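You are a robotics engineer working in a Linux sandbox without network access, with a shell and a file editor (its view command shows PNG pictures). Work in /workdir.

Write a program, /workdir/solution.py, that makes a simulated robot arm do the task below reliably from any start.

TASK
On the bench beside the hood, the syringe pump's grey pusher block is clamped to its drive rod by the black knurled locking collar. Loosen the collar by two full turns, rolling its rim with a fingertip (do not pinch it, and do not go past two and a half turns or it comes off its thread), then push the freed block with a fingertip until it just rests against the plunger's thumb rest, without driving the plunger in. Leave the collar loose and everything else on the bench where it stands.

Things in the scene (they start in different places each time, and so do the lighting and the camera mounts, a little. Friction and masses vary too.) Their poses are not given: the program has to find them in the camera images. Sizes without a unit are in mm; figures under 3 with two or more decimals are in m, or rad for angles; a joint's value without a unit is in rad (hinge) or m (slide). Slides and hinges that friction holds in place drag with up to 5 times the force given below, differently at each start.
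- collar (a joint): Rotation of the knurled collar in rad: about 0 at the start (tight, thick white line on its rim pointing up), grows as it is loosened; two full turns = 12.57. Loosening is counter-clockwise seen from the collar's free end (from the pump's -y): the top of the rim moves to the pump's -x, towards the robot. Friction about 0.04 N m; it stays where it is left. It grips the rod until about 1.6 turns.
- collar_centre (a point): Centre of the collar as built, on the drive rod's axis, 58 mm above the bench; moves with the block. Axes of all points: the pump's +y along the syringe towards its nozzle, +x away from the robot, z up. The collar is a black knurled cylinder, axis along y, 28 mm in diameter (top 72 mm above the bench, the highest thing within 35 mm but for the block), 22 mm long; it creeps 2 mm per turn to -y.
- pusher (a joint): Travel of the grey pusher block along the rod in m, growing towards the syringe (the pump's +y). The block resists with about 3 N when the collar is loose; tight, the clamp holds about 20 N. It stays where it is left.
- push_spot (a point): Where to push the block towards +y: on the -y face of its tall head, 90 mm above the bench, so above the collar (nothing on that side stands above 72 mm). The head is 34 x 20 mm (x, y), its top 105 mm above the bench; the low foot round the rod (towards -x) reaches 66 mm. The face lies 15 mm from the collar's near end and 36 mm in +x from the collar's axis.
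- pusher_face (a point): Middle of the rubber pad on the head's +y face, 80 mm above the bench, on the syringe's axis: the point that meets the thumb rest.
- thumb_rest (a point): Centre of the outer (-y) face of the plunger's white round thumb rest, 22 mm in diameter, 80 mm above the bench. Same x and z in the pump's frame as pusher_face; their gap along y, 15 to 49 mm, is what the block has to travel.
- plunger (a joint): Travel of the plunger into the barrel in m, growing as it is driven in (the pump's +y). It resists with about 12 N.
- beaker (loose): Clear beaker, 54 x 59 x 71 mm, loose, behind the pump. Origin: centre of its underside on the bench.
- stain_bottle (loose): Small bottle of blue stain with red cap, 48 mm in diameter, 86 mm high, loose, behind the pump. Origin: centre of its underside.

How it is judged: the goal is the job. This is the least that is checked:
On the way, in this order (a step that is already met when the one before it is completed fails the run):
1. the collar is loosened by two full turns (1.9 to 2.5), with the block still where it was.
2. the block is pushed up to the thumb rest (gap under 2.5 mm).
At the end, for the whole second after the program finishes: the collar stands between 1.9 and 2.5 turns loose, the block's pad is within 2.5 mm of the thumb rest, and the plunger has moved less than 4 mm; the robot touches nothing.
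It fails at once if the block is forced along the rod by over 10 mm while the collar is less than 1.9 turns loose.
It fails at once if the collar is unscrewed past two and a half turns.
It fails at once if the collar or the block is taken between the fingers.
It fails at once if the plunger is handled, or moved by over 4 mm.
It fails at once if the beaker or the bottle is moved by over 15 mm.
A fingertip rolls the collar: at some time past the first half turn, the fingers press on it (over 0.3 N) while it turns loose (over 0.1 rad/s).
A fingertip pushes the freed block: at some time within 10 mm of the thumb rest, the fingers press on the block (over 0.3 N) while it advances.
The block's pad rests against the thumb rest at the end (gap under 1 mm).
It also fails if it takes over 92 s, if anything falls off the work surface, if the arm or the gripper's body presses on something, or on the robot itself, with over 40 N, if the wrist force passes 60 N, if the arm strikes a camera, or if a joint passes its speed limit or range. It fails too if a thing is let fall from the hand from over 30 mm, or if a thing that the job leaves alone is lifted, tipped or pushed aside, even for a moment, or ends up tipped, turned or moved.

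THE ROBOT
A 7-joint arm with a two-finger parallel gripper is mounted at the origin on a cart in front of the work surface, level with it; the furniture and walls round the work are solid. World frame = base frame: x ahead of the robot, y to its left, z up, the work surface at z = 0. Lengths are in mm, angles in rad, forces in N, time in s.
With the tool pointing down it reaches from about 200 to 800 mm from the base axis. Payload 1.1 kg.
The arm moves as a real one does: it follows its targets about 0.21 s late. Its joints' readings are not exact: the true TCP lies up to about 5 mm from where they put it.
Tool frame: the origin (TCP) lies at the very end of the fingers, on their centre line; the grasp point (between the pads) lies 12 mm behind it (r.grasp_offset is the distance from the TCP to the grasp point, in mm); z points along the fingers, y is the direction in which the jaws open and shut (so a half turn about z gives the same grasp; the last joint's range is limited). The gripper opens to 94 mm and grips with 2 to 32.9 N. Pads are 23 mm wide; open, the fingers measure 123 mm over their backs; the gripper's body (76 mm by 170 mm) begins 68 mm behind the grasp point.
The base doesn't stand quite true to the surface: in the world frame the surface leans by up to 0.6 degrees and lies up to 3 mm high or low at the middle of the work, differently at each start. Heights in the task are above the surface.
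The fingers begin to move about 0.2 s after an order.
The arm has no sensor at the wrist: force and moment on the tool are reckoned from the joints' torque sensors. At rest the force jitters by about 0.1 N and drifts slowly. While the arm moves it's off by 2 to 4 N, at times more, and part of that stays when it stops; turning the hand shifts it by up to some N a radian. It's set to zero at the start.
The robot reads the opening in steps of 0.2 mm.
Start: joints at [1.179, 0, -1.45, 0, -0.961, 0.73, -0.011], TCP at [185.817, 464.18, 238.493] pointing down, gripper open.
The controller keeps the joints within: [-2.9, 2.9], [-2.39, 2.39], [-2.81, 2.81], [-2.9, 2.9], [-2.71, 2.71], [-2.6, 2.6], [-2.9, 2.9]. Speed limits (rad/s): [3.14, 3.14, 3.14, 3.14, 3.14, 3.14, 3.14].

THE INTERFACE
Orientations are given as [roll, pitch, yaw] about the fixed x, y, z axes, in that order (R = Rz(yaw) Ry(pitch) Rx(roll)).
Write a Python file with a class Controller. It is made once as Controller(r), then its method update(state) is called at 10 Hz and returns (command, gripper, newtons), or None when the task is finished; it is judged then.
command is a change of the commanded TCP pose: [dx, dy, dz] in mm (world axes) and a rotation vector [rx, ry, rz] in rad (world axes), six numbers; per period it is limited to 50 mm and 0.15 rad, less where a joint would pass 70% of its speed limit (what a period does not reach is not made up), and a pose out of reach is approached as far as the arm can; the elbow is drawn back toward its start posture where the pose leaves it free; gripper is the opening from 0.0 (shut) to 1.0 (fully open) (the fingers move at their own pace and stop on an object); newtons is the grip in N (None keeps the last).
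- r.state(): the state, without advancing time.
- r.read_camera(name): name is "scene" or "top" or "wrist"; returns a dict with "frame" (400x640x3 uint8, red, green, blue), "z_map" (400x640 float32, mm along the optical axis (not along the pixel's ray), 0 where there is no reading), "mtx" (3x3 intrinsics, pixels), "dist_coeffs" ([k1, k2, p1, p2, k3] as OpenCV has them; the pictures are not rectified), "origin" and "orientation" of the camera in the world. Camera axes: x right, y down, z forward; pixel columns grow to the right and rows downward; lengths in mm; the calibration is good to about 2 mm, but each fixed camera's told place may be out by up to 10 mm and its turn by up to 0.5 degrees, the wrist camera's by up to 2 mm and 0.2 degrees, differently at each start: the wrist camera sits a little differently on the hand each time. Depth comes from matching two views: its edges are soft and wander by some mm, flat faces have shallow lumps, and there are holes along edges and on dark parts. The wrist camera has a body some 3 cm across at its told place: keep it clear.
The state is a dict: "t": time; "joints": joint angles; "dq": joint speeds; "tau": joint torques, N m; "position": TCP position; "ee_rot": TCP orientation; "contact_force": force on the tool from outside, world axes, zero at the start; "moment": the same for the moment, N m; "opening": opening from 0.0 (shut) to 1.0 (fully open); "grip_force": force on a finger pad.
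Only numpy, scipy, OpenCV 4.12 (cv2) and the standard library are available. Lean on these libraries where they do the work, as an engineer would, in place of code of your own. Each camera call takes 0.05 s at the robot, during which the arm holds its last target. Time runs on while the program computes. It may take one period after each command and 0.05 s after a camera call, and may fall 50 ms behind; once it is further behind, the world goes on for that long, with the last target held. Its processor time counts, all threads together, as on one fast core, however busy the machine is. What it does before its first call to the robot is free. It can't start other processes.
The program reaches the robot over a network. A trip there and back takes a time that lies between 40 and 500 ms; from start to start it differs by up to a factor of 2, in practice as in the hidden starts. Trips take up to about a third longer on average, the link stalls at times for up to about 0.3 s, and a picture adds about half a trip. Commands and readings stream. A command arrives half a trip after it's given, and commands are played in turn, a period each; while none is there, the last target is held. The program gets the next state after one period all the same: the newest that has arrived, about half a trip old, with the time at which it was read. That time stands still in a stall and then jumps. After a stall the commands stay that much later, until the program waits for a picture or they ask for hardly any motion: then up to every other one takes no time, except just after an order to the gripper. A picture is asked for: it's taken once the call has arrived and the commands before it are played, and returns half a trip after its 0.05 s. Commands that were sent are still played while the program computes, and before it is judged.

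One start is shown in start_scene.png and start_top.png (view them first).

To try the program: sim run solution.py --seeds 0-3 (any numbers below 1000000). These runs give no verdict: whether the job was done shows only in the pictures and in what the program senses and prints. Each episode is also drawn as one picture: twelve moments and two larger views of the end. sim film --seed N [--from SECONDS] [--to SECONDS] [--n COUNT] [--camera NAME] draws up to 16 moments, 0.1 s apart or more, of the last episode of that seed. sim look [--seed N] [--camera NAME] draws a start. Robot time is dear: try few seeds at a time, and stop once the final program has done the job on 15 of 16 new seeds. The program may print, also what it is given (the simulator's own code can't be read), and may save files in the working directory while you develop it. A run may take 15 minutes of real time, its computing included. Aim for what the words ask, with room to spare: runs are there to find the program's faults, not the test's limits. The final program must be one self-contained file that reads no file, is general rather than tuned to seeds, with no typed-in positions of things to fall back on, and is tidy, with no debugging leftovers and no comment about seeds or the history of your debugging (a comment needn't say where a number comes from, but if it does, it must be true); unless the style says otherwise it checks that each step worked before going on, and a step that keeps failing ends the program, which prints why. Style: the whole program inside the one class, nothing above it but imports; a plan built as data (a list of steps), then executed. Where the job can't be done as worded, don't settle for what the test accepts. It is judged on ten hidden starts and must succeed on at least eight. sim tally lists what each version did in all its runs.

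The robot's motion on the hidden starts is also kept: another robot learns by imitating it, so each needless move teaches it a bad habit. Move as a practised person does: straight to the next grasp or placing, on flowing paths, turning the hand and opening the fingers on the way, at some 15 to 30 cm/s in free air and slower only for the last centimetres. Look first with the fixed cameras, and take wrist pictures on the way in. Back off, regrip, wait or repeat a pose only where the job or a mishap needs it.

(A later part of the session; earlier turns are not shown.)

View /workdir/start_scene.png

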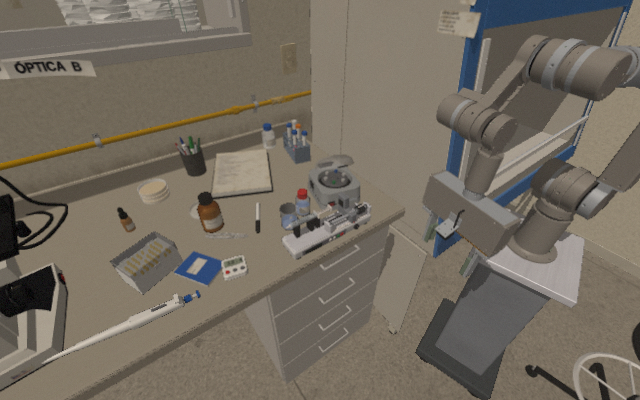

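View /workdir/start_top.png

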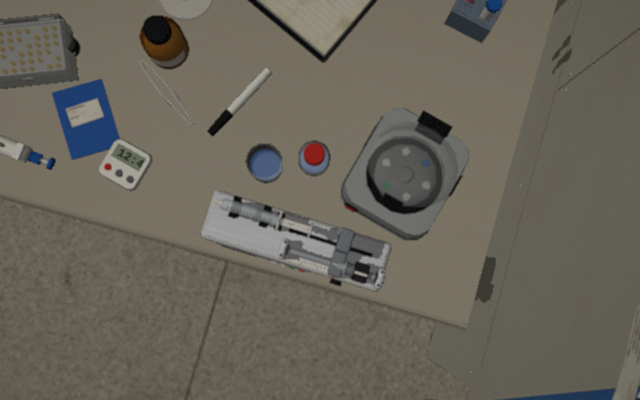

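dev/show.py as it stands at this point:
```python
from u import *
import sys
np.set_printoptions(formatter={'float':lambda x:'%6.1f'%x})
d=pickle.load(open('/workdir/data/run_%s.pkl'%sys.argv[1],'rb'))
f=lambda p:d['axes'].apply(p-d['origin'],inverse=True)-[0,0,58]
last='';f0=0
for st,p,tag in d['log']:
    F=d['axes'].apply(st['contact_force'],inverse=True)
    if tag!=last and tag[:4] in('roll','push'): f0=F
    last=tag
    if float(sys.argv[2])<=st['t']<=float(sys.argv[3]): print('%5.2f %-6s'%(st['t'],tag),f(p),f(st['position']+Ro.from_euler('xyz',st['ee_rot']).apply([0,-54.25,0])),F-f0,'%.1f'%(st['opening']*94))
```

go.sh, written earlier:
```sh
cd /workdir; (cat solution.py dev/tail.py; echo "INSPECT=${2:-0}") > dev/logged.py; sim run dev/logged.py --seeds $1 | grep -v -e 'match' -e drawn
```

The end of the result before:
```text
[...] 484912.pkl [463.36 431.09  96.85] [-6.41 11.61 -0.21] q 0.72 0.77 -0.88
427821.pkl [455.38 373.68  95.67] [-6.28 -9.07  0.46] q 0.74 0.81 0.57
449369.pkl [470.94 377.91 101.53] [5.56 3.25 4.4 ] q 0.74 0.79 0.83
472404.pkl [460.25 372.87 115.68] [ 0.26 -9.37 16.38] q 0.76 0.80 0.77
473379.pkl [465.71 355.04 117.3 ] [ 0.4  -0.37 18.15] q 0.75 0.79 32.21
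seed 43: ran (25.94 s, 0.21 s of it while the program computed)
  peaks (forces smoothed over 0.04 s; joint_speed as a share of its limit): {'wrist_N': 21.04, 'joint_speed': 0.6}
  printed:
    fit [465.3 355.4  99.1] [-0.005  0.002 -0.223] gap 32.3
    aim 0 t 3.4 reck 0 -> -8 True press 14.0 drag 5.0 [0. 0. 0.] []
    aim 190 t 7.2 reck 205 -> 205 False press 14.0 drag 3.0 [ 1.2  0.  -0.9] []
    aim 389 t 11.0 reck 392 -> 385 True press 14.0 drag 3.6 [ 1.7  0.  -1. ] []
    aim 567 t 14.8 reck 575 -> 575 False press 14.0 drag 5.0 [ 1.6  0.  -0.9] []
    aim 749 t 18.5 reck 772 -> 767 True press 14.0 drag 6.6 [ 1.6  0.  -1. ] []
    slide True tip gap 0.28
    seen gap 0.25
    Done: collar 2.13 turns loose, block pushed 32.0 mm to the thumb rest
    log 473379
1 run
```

```bash
cd /workdir; sim run solution.py --seeds 100-107
```

```text
seed 100: ran (25.12 s, 0.2 s of it while the program computed)
  peaks (forces smoothed over 0.04 s; joint_speed as a share of its limit): {'wrist_N': 29.47, 'joint_speed': 0.6}
  printed:
    Done: collar 2.10 turns loose, block pushed 33.0 mm to the thumb rest
seed 101: ran (24.43 s, 0.21 s of it while the program computed)
  peaks (forces smoothed over 0.04 s; joint_speed as a share of its limit): {'wrist_N': 20.5, 'joint_speed': 0.6}
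  printed:
    Done: collar 2.10 turns loose, block pushed 43.8 mm to the thumb rest
seed 102: ran (24.74 s, 0.22 s of it while the program computed)
  peaks (forces smoothed over 0.04 s; joint_speed as a share of its limit): {'wrist_N': 23.9, 'joint_speed': 0.59}
  printed:
    Done: collar 2.09 turns loose, block pushed 40.3 mm to the thumb rest
seed 103: ran (24.55 s, 0.25 s of it while the program computed)
  peaks (forces smoothed over 0.04 s; joint_speed as a share of its limit): {'wrist_N': 23.34, 'joint_speed': 0.59}
  printed:
    Done: collar 2.08 turns loose, block pushed 21.9 mm to the thumb rest
seed 104: ran (24.34 s, 0.23 s of it while the program computed)
  peaks (forces smoothed over 0.04 s; joint_speed as a share of its limit): {'wrist_N': 24.71, 'joint_speed': 0.59}
  printed:
    Done: collar 2.07 turns loose, block pushed 21.5 mm to the thumb rest
seed 105: ran (24.0 s, 0.2 s of it while the program computed)
  peaks (forces smoothed over 0.04 s; joint_speed as a share of its limit): {'wrist_N': 20.8, 'joint_speed': 0.57}
  printed:
    Done: collar 2.03 turns loose, block pushed 30.2 mm to the thumb rest
seed 106: ran (24.25 s, 0.17 s of it while the program computed)
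  peaks (forces smoothed over 0.04 s; joint_speed as a share of its limit): {'wrist_N': 22.7, 'joint_speed': 0.62}
  printed:
    Done: collar 2.03 turns loose, block pushed 30.9 mm to the thumb rest
seed 107: ran (23.83 s, 0.21 s of it while the program computed)
  peaks (forces smoothed over 0.04 s; joint_speed as a share of its limit): {'wrist_N': 22.55, 'joint_speed': 0.6}
  printed:
    Done: collar 2.03 turns loose, block pushed 41.1 mm to the thumb rest
seed 100 drawn, picture: /workdir/pics/film_39_100.png
seed 101 drawn, picture: /workdir/pics/film_39_101.png
seed 102 drawn, picture: /workdir/pics/film_39_102.png
seed 103 drawn, picture: /workdir/pics/film_39_103.png
seed 104 drawn, picture: /workdir/pics/film_39_104.png
seed 105 drawn, picture: /workdir/pics/film_39_105.png
seed 106 drawn, picture: /workdir/pics/film_39_106.png
seed 107 drawn, picture: /workdir/pics/film_39_107.png
8 run
```

```bash
cd /workdir; sim run solution.py --seeds 108-115 | grep -v drawn; python3 - <<'E'
import cv2,glob,numpy as np
ims=[]
for s in range(100,116):
    im=cv2.imread(glob.glob('pics/film_*_%d.png'%s)[0])[675:,:600][130:350,270:600]
    im=cv2.resize(im,None,fx=1.42,fy=1.42,interpolation=cv2.INTER_CUBIC);cv2.putText(im,str(s),(5,25),0,.8,(0,255,255),2);ims.append(im)
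cv2.imwrite('a.png',np.vstack([np.hstack(ims[i:i+4]) for i in range(0,16,4)]))
E
sim tally | tail -8; grep -n -i -e dbg -e seed -e quality solution.py
```

View /workdir/a.png

View /workdir/pics/film_39_100.png

```text
seed 108: ran (25.44 s, 0.22 s of it while the program computed)
  peaks (forces smoothed over 0.04 s; joint_speed as a share of its limit): {'wrist_N': 24.43, 'joint_speed': 0.6}
  printed:
    Done: collar 2.04 turns loose, block pushed 46.3 mm to the thumb rest
seed 109: ran (24.13 s, 0.22 s of it while the program computed)
  peaks (forces smoothed over 0.04 s; joint_speed as a share of its limit): {'wrist_N': 20.51, 'joint_speed': 0.59}
  printed:
    Done: collar 2.04 turns loose, block pushed 41.1 mm to the thumb rest
seed 110: ran (25.43 s, 0.22 s of it while the program computed)
  peaks (forces smoothed over 0.04 s; joint_speed as a share of its limit): {'wrist_N': 25.82, 'joint_speed': 0.59}
  printed:
    Done: collar 2.09 turns loose, block pushed 29.5 mm to the thumb rest
seed 111: ran (24.41 s, 0.21 s of it while the program computed)
  peaks (forces smoothed over 0.04 s; joint_speed as a share of its limit): {'wrist_N': 22.14, 'joint_speed': 0.6}
  printed:
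    Done: collar 2.03 turns loose, block pushed 30.0 mm to the thumb rest
seed 112: ran (23.65 s, 0.18 s of it while the program computed)
  peaks (forces smoothed over 0.04 s; joint_speed as a share of its limit): {'wrist_N': 21.79, 'joint_speed': 0.59}
  printed:
    Done: collar 2.08 turns loose, block pushed 38.8 mm to the thumb rest
seed 113: ran (24.94 s, 0.26 s of it while the program computed)
  peaks (forces smoothed over 0.04 s; joint_speed as a share of its limit): {'wrist_N': 31.91, 'joint_speed': 0.6}
  printed:
    Done: collar 2.03 turns loose, block pushed 31.3 mm to the thumb rest
seed 114: ran (28.93 s, 0.23 s of it while the program computed)
  peaks (forces smoothed over 0.04 s; joint_speed as a share of its limit): {'wrist_N': 22.42, 'joint_speed': 0.6}
  printed:
    Done: collar 2.02 turns loose, block pushed 30.3 mm to the thumb rest
seed 115: ran (24.25 s, 0.22 s of it while the program computed)
  peaks (forces smoothed over 0.04 s; joint_speed as a share of its limit): {'wrist_N': 24.01, 'joint_speed': 0.59}
  printed:
    Done: collar 2.07 turns loose, block pushed 34.6 mm to the thumb rest
8 run
version 5, dev/logged.py: 4 runs, on seeds 1-4; peak wrist force 41 N, highest fall 0 mm, largest shift of a thing to be left alone 0 mm
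version 6, dev/logged.py: 6 runs, on seeds 2,4-8; peak wrist force 26 N, highest fall 0 mm, largest shift of a thing to be left alone 0 mm
version 7, dev/logged.py: 6 runs, on seeds 4,6,9-12; peak wrist force 30 N, highest fall 0 mm, largest shift of a thing to be left alone 0 mm
version 8, dev/logged.py: 1 runs, on seeds 13; peak wrist force 35 N, highest fall 0 mm, largest shift of a thing to be left alone 0 mm
version 9, dev/slip.py: 2 runs, on seeds 13-14; peak wrist force 18 N, highest fall 0 mm, largest shift of a thing to be left alone 0 mm
version 10, dev/logged.py: 4 runs, on seeds 20,30,38,43; peak wrist force 23 N, highest fall 0 mm, largest shift of a thing to be left alone 0 mm
version 11, dev/logged.py: 1 runs, on seeds 43; peak wrist force 21 N, highest fall 0 mm, largest shift of a thing to be left alone 0 mm
version 12, solution.py as it stands: 16 runs, on seeds 100-115; peak wrist force 32 N, highest fall 0 mm, largest shift of a thing to be left alone 0 mm
```

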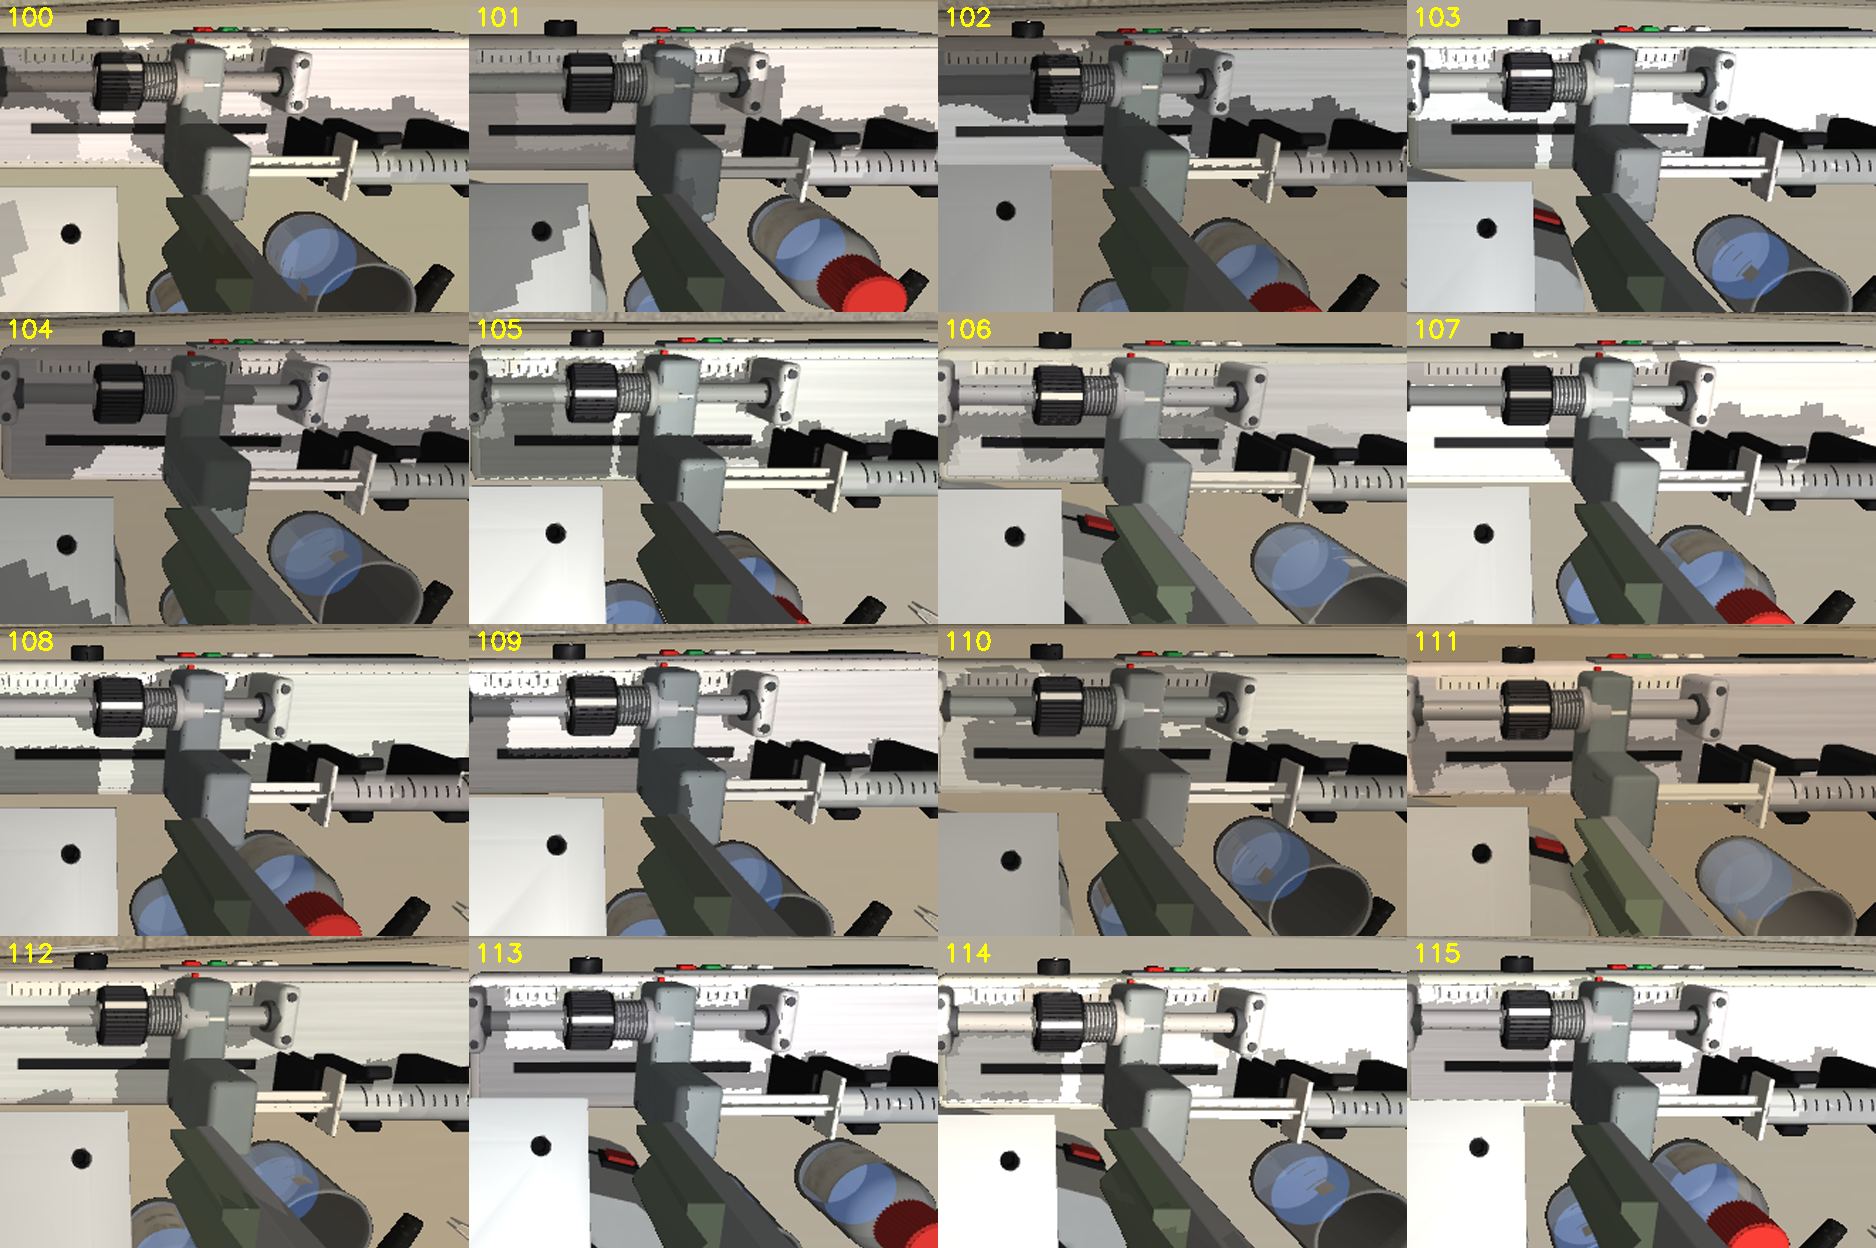

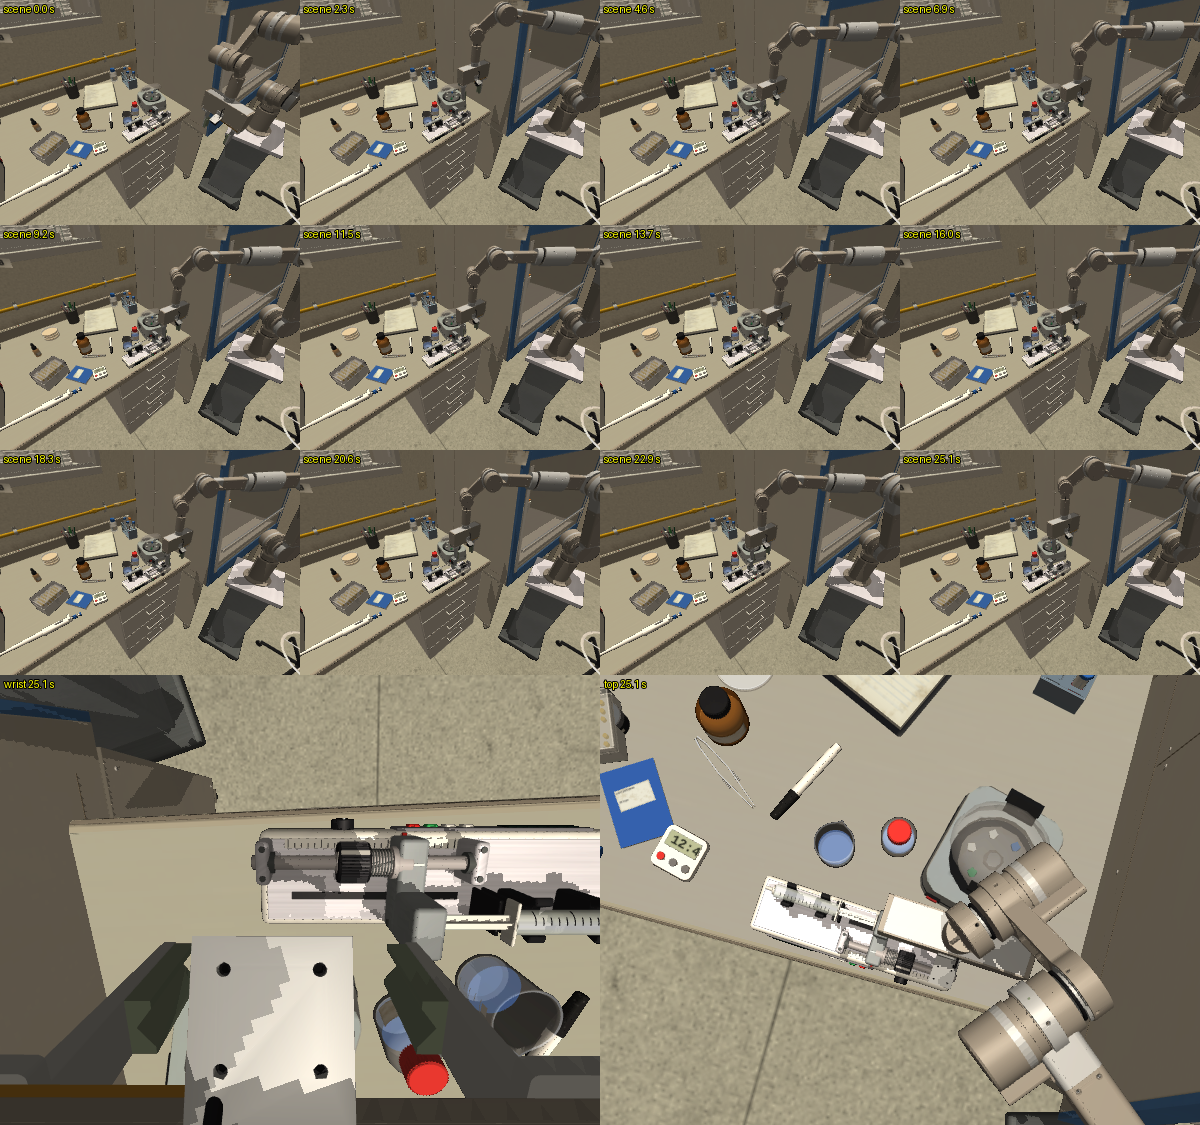

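```bash
cd /workdir; f=$(sim film --seed 114 --from 6.5 --to 28.9 --n 16 --camera wrist | grep -o '/workdir.*png'); cp $f a.png
```

View /workdir/a.png

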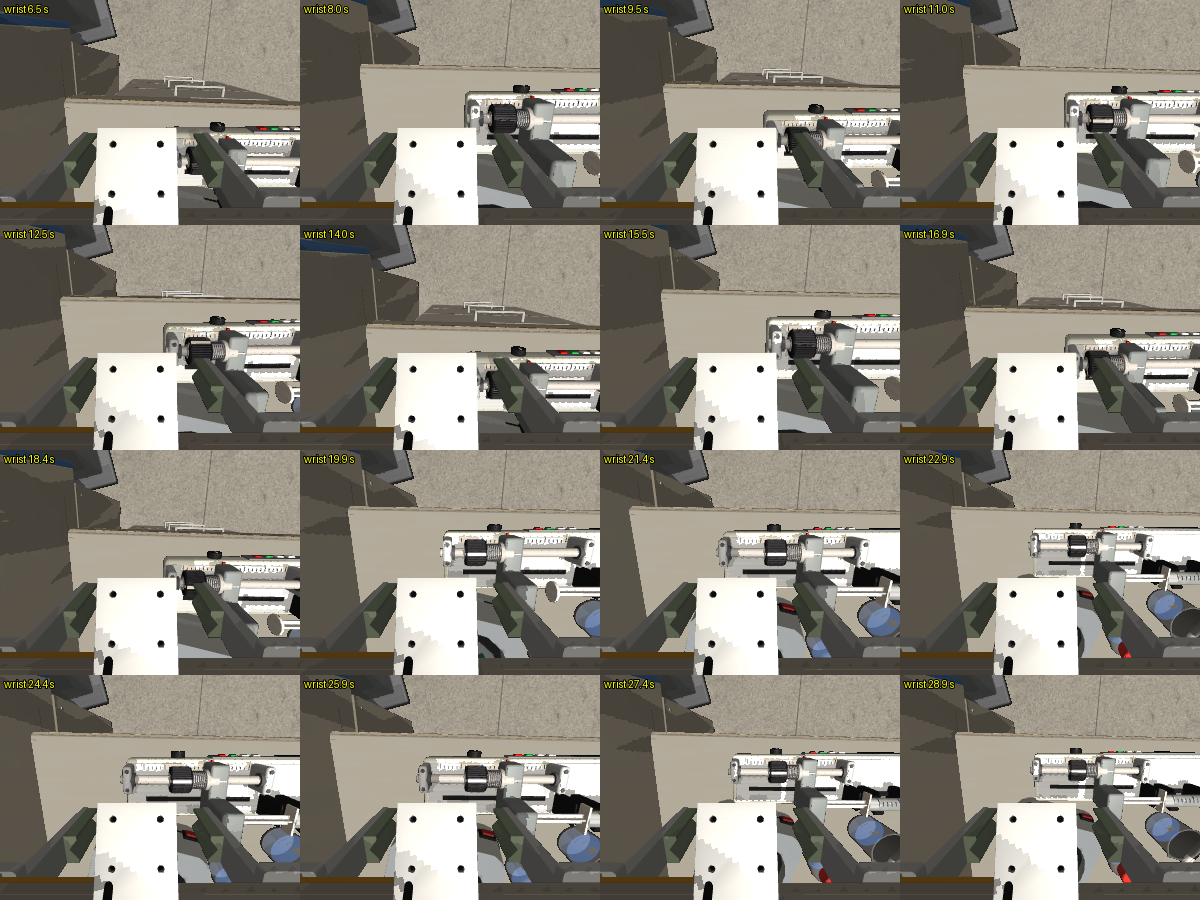

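```bash
cd /workdir; sh dev/go.sh 114 1 | tail -8; cd dev; python3 show.py $(ls ../data | grep run_ | tr -dc '0-9\n') 19 27.5
```

```text
    aim 749 t 18.4 reck 725 -> 726 True press 14.0 drag 3.0 [-1.   0.   0.1] []
    slide True tip gap 0.34
    seen gap 2.22
    slide True tip gap 0.37
    seen gap 1.28
    Done: collar 2.02 turns loose, block pushed 30.3 mm to the thumb rest
    log 449780
1 run
19.01 back   [  33.0   13.8   28.0] [  24.2   -2.6   13.9] [  -2.8   -0.5    1.6] 94.0
19.11 push   [  33.0   16.8   28.0] [  26.9   -0.0   17.6] [   0.0    0.0    0.0] 94.0
19.21 push   [  33.0   19.8   28.0] [  31.2    4.2   22.8] [   0.3   -0.5    0.4] 94.0
19.30 push   [  33.0   22.8   28.0] [  34.9    7.7   26.3] [   1.4   -0.1    1.2] 94.0
19.40 push   [  33.0   25.8   28.0] [  36.2   11.0   27.8] [   2.4   -0.1    1.1] 94.0
19.50 push   [  33.0   28.8   28.0] [  35.4   15.0   28.3] [   1.8   -0.3    0.7] 94.0
19.60 push   [  33.0   31.8   28.0] [  34.3   18.1   28.5] [   7.1  -10.7    2.4] 94.0
19.71 push   [  33.0   34.8   28.0] [  34.3   18.8   28.5] [   5.1  -13.1    2.8] 93.8
19.80 push   [  33.0   37.8   28.0] [  34.2   20.9   28.5] [   5.9  -13.6    2.6] 93.8
19.90 push   [  33.0   40.8   28.0] [  34.3   23.8   28.5] [   5.3  -13.7    3.1] 93.8
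20.00 push   [  33.0   43.6   28.0] [  34.3   26.8   28.6] [   5.5  -14.0    3.4] 93.8
20.08 push   [  33.0   46.1   28.0] [  34.4   29.2   28.5] [   5.4  -13.5    2.3] 93.8
20.20 push   [  33.0   48.2   28.0] [  34.4   32.7   28.5] [   5.5  -13.4    3.0] 93.8
20.31 push   [  33.0   49.9   28.0] [  34.4   35.9   28.6] [   6.8  -12.2    2.8] 93.8
20.40 push   [  33.0   51.2   28.0] [  34.4   38.4   28.5] [   7.0  -12.3    3.6] 93.8
20.51 push   [  33.0   52.3   28.0] [  34.5   41.0   28.6] [   7.4  -13.1    2.6] 93.8
20.61 push   [  33.0   53.1   28.0] [  34.5   43.1   28.5] [   7.1  -13.3    2.7] 93.8
20.70 push   [  33.0   53.6   28.0] [  34.5   44.7   28.5] [   7.4  -12.5    2.6] 93.8
20.79 push   [  33.0   54.1   28.0] [  34.5   46.0   28.6] [   7.4  -12.5    2.9] 93.8
20.90 push   [  33.0   54.5   28.0] [  34.6   47.2   28.6] [   7.5  -12.3    2.7] 93.8
21.00 push   [  33.0   54.9   28.0] [  34.6   48.0   28.6] [   6.7  -12.0    2.8] 93.8
21.10 push   [  33.0   55.3   28.0] [  34.6   48.6   28.6] [   6.9  -11.8    2.8] 93.8
21.21 push   [  33.0   55.7   28.0] [  34.6   49.2   28.5] [   6.8  -11.8    2.7] 93.8
21.31 push   [  33.0   56.1   28.0] [  34.6   49.6   28.5] [   6.8  -12.0    2.7] 93.8
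21.40 push   [  33.0   56.5   28.0] [  34.6   49.9   28.6] [   6.9  -12.6    3.1] 93.8
21.51 push   [  33.0   56.9   28.0] [  34.5   49.9   28.5] [   7.1  -13.6    3.5] 93.8
21.53 push   [  33.0   57.3   28.0] [  34.5   50.0   28.5] [   7.0  -13.7    3.8] 93.8
21.70 push   [  33.0   57.7   28.0] [  34.6   50.0   28.6] [   6.6  -14.7    4.3] 93.8
21.81 push   [  33.0   58.1   28.0] [  34.6   50.0   28.6] [   6.5  -15.1    4.7] 93.8
21.89 out    [  33.2   55.7   28.1] [  34.6   50.0   28.6] [   6.3  -15.6    5.0] 93.8
22.01 out    [  33.7   48.6   28.6] [  34.6   50.0   28.6] [   6.1  -16.5    5.4] 93.8
22.08 out    [  34.4   41.0   35.3] [  34.5   50.0   28.5] [   6.1  -17.1    5.7] 93.8
22.21 out    [  34.5   39.9   46.7] [  34.5   50.1   28.5] [   6.1  -17.6    5.8] 93.8
22.31 out    [  34.6   39.9   58.0] [  34.6   50.1   28.6] [   6.0  -17.8    6.0] 93.8
22.40 out    [  34.6   40.0   69.1] [  34.5   50.0   28.6] [   9.3  -14.8    1.4] 93.8
22.51 out    [  34.6   40.0   76.2] [  33.7   49.8   30.4] [   3.0   -0.7   -2.6] 94.0
22.61 out    [  34.6   40.0   78.6] [  32.5   49.0   37.4] [   2.5    2.4   -0.6] 94.0
22.71 out    [  34.6   40.0   78.6] [  31.0   44.3   45.9] [   2.9    2.5    0.1] 94.0
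22.81 out    [  34.6   40.0   78.6] [  32.4   42.9   58.6] [   2.2    2.8    0.8] 94.0
22.90 out    [  34.5   39.9   76.0] [  33.7   42.3   68.7] [   3.2    0.5   -0.7] 94.0
23.19 out    [  34.2   39.5   68.5] [  34.3   40.9   78.4] [   3.2    0.8   -0.8] 94.0
23.28 out    [  33.9   39.2   58.0] [  34.3   40.7   78.6] [   3.1    0.6   -0.6] 94.0
23.39 out    [  33.6   39.1   47.4] [  34.4   40.7   78.8] [   2.8    0.9   -0.7] 94.0
23.49 out    [  33.3   39.7   36.9] [  35.3   41.6   78.0] [   2.8   -0.1   -0.5] 94.0
23.58 out    [  33.0   41.3   29.5] [  34.3   40.5   70.5] [   3.0   -0.2    0.0] 94.0
23.68 out    [  33.0   43.1   28.0] [  33.6   39.8   60.7] [   2.4    1.8   -1.4] 94.0
23.77 push   [  33.0   44.3   28.0] [  33.5   39.7   51.0] [   0.0    0.0    0.0] 94.0
23.88 push   [  33.0   45.5   28.0] [  33.8   40.2   42.9] [  -0.5    0.4    1.9] 94.0
23.98 push   [  33.0   46.6   28.0] [  34.6   40.9   36.6] [  -1.2    0.8    1.0] 94.0
24.09 push   [  33.0   47.5   28.0] [  35.4   41.7   32.3] [  -2.4    1.7    1.7] 94.0
24.18 push   [  33.0   48.4   28.0] [  35.6   42.1   29.8] [  -1.8    1.4    1.4] 94.0
24.28 push   [  33.0   49.2   28.0] [  34.4   43.4   27.7] [  -1.8    1.6    1.1] 94.0
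24.36 push   [  33.0   49.8   28.0] [  33.3   44.5   26.4] [  -1.6    0.9    1.5] 94.0
24.48 push   [  33.0   50.2   28.0] [  32.4   46.4   25.7] [  -2.8    0.8    0.4] 94.0
24.57 push   [  33.0   50.6   28.0] [  32.6   48.2   27.0] [  -2.5    0.7   -0.1] 94.0
24.69 push   [  33.0   51.0   28.0] [  32.8   49.6   28.0] [  -2.4    1.0   -0.6] 94.0
24.78 push   [  33.0   51.4   28.0] [  33.0   49.8   28.3] [  -2.2    0.1   -0.9] 94.0
24.89 push   [  33.0   51.8   28.0] [  33.0   49.8   28.3] [  -2.8   -1.2   -0.4] 94.0
24.98 push   [  33.0   52.2   28.0] [  33.0   49.9   28.3] [  -2.8   -2.7   -0.0] 94.0
25.08 push   [  33.0   52.6   28.0] [  33.0   49.9   28.3] [  -3.2   -4.2    0.3] 94.0
25.19 push   [  33.0   53.0   28.0] [  33.0   49.9   28.3] [  -3.3   -5.4    0.9] 94.0
25.29 push   [  33.0   53.4   28.0] [  33.0   49.9   28.3] [  -3.3   -6.3    1.7] 94.0
25.39 push   [  33.0   53.8   28.0] [  33.0   49.9   28.3] [  -3.5   -7.3    2.0] 93.8
25.48 push   [  33.0   54.2   28.0] [  33.0   49.9   28.3] [  -3.6   -8.0    2.3] 93.8
25.58 push   [  33.0   54.6   28.0] [  33.0   50.0   28.3] [  -3.9   -8.7    2.8] 93.8
25.67 push   [  33.0   55.0   28.0] [  33.0   49.9   28.3] [  -4.0   -9.6    3.1] 93.8
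25.79 push   [  33.0   55.4   28.0] [  33.0   50.0   28.3] [  -4.2  -10.6    3.6] 93.8
25.87 push   [  33.0   55.8   28.0] [  33.0   50.0   28.3] [  -4.2  -11.4    4.1] 93.8
25.98 push   [  33.0   56.2   28.0] [  33.0   50.0   28.3] [  -4.6  -12.6    4.6] 93.8
26.09 push   [  33.0   56.6   28.0] [  33.0   50.0   28.3] [  -4.7  -13.4    4.9] 93.8
26.12 push   [  33.0   57.0   28.0] [  33.0   50.0   28.3] [  -5.0  -13.9    5.0] 93.8
26.12 push   [  33.0   57.4   28.0] [  33.0   50.0   28.3] [  -5.0  -13.9    5.0] 93.8
26.38 out    [  33.0   55.0   28.0] [  33.0   50.0   28.3] [  -5.6  -16.1    6.4] 93.8
26.49 out    [  33.0   48.0   28.5] [  33.0   50.0   28.3] [  -5.8  -16.5    6.7] 93.8
26.58 out    [  33.0   40.8   35.5] [  33.0   50.0   28.3] [  -5.8  -17.1    6.9] 93.8
26.68 out    [  33.0   39.9   46.7] [  33.0   50.0   28.3] [  -6.1  -17.6    7.4] 93.8
26.79 out    [  33.0   39.9   58.0] [  33.0   50.0   28.3] [  -6.3  -17.5    7.3] 93.8
26.87 out    [  33.0   40.0   68.9] [  33.0   50.0   28.3] [  -5.0  -15.9    7.1] 93.8
26.99 out    [  33.0   40.0   75.9] [  32.8   49.8   28.7] [  -0.7   -4.1   -5.2] 93.8
27.04 out    [  33.0   40.0   78.3] [  32.9   49.8   31.2] [  -2.2   -0.2   -1.7] 94.0
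27.04 out    [  33.0   40.0   78.3] [  32.9   49.8   31.2] [  -2.2   -0.2   -1.7] 94.0
27.29 out    [  33.0   40.0   78.3] [  31.5   42.6   54.5] [   0.2    1.1   -1.1] 94.0
27.39 out    [  33.4   41.4   78.3] [  32.7   41.9   66.2] [  -1.3    0.8   -2.2] 94.0
```

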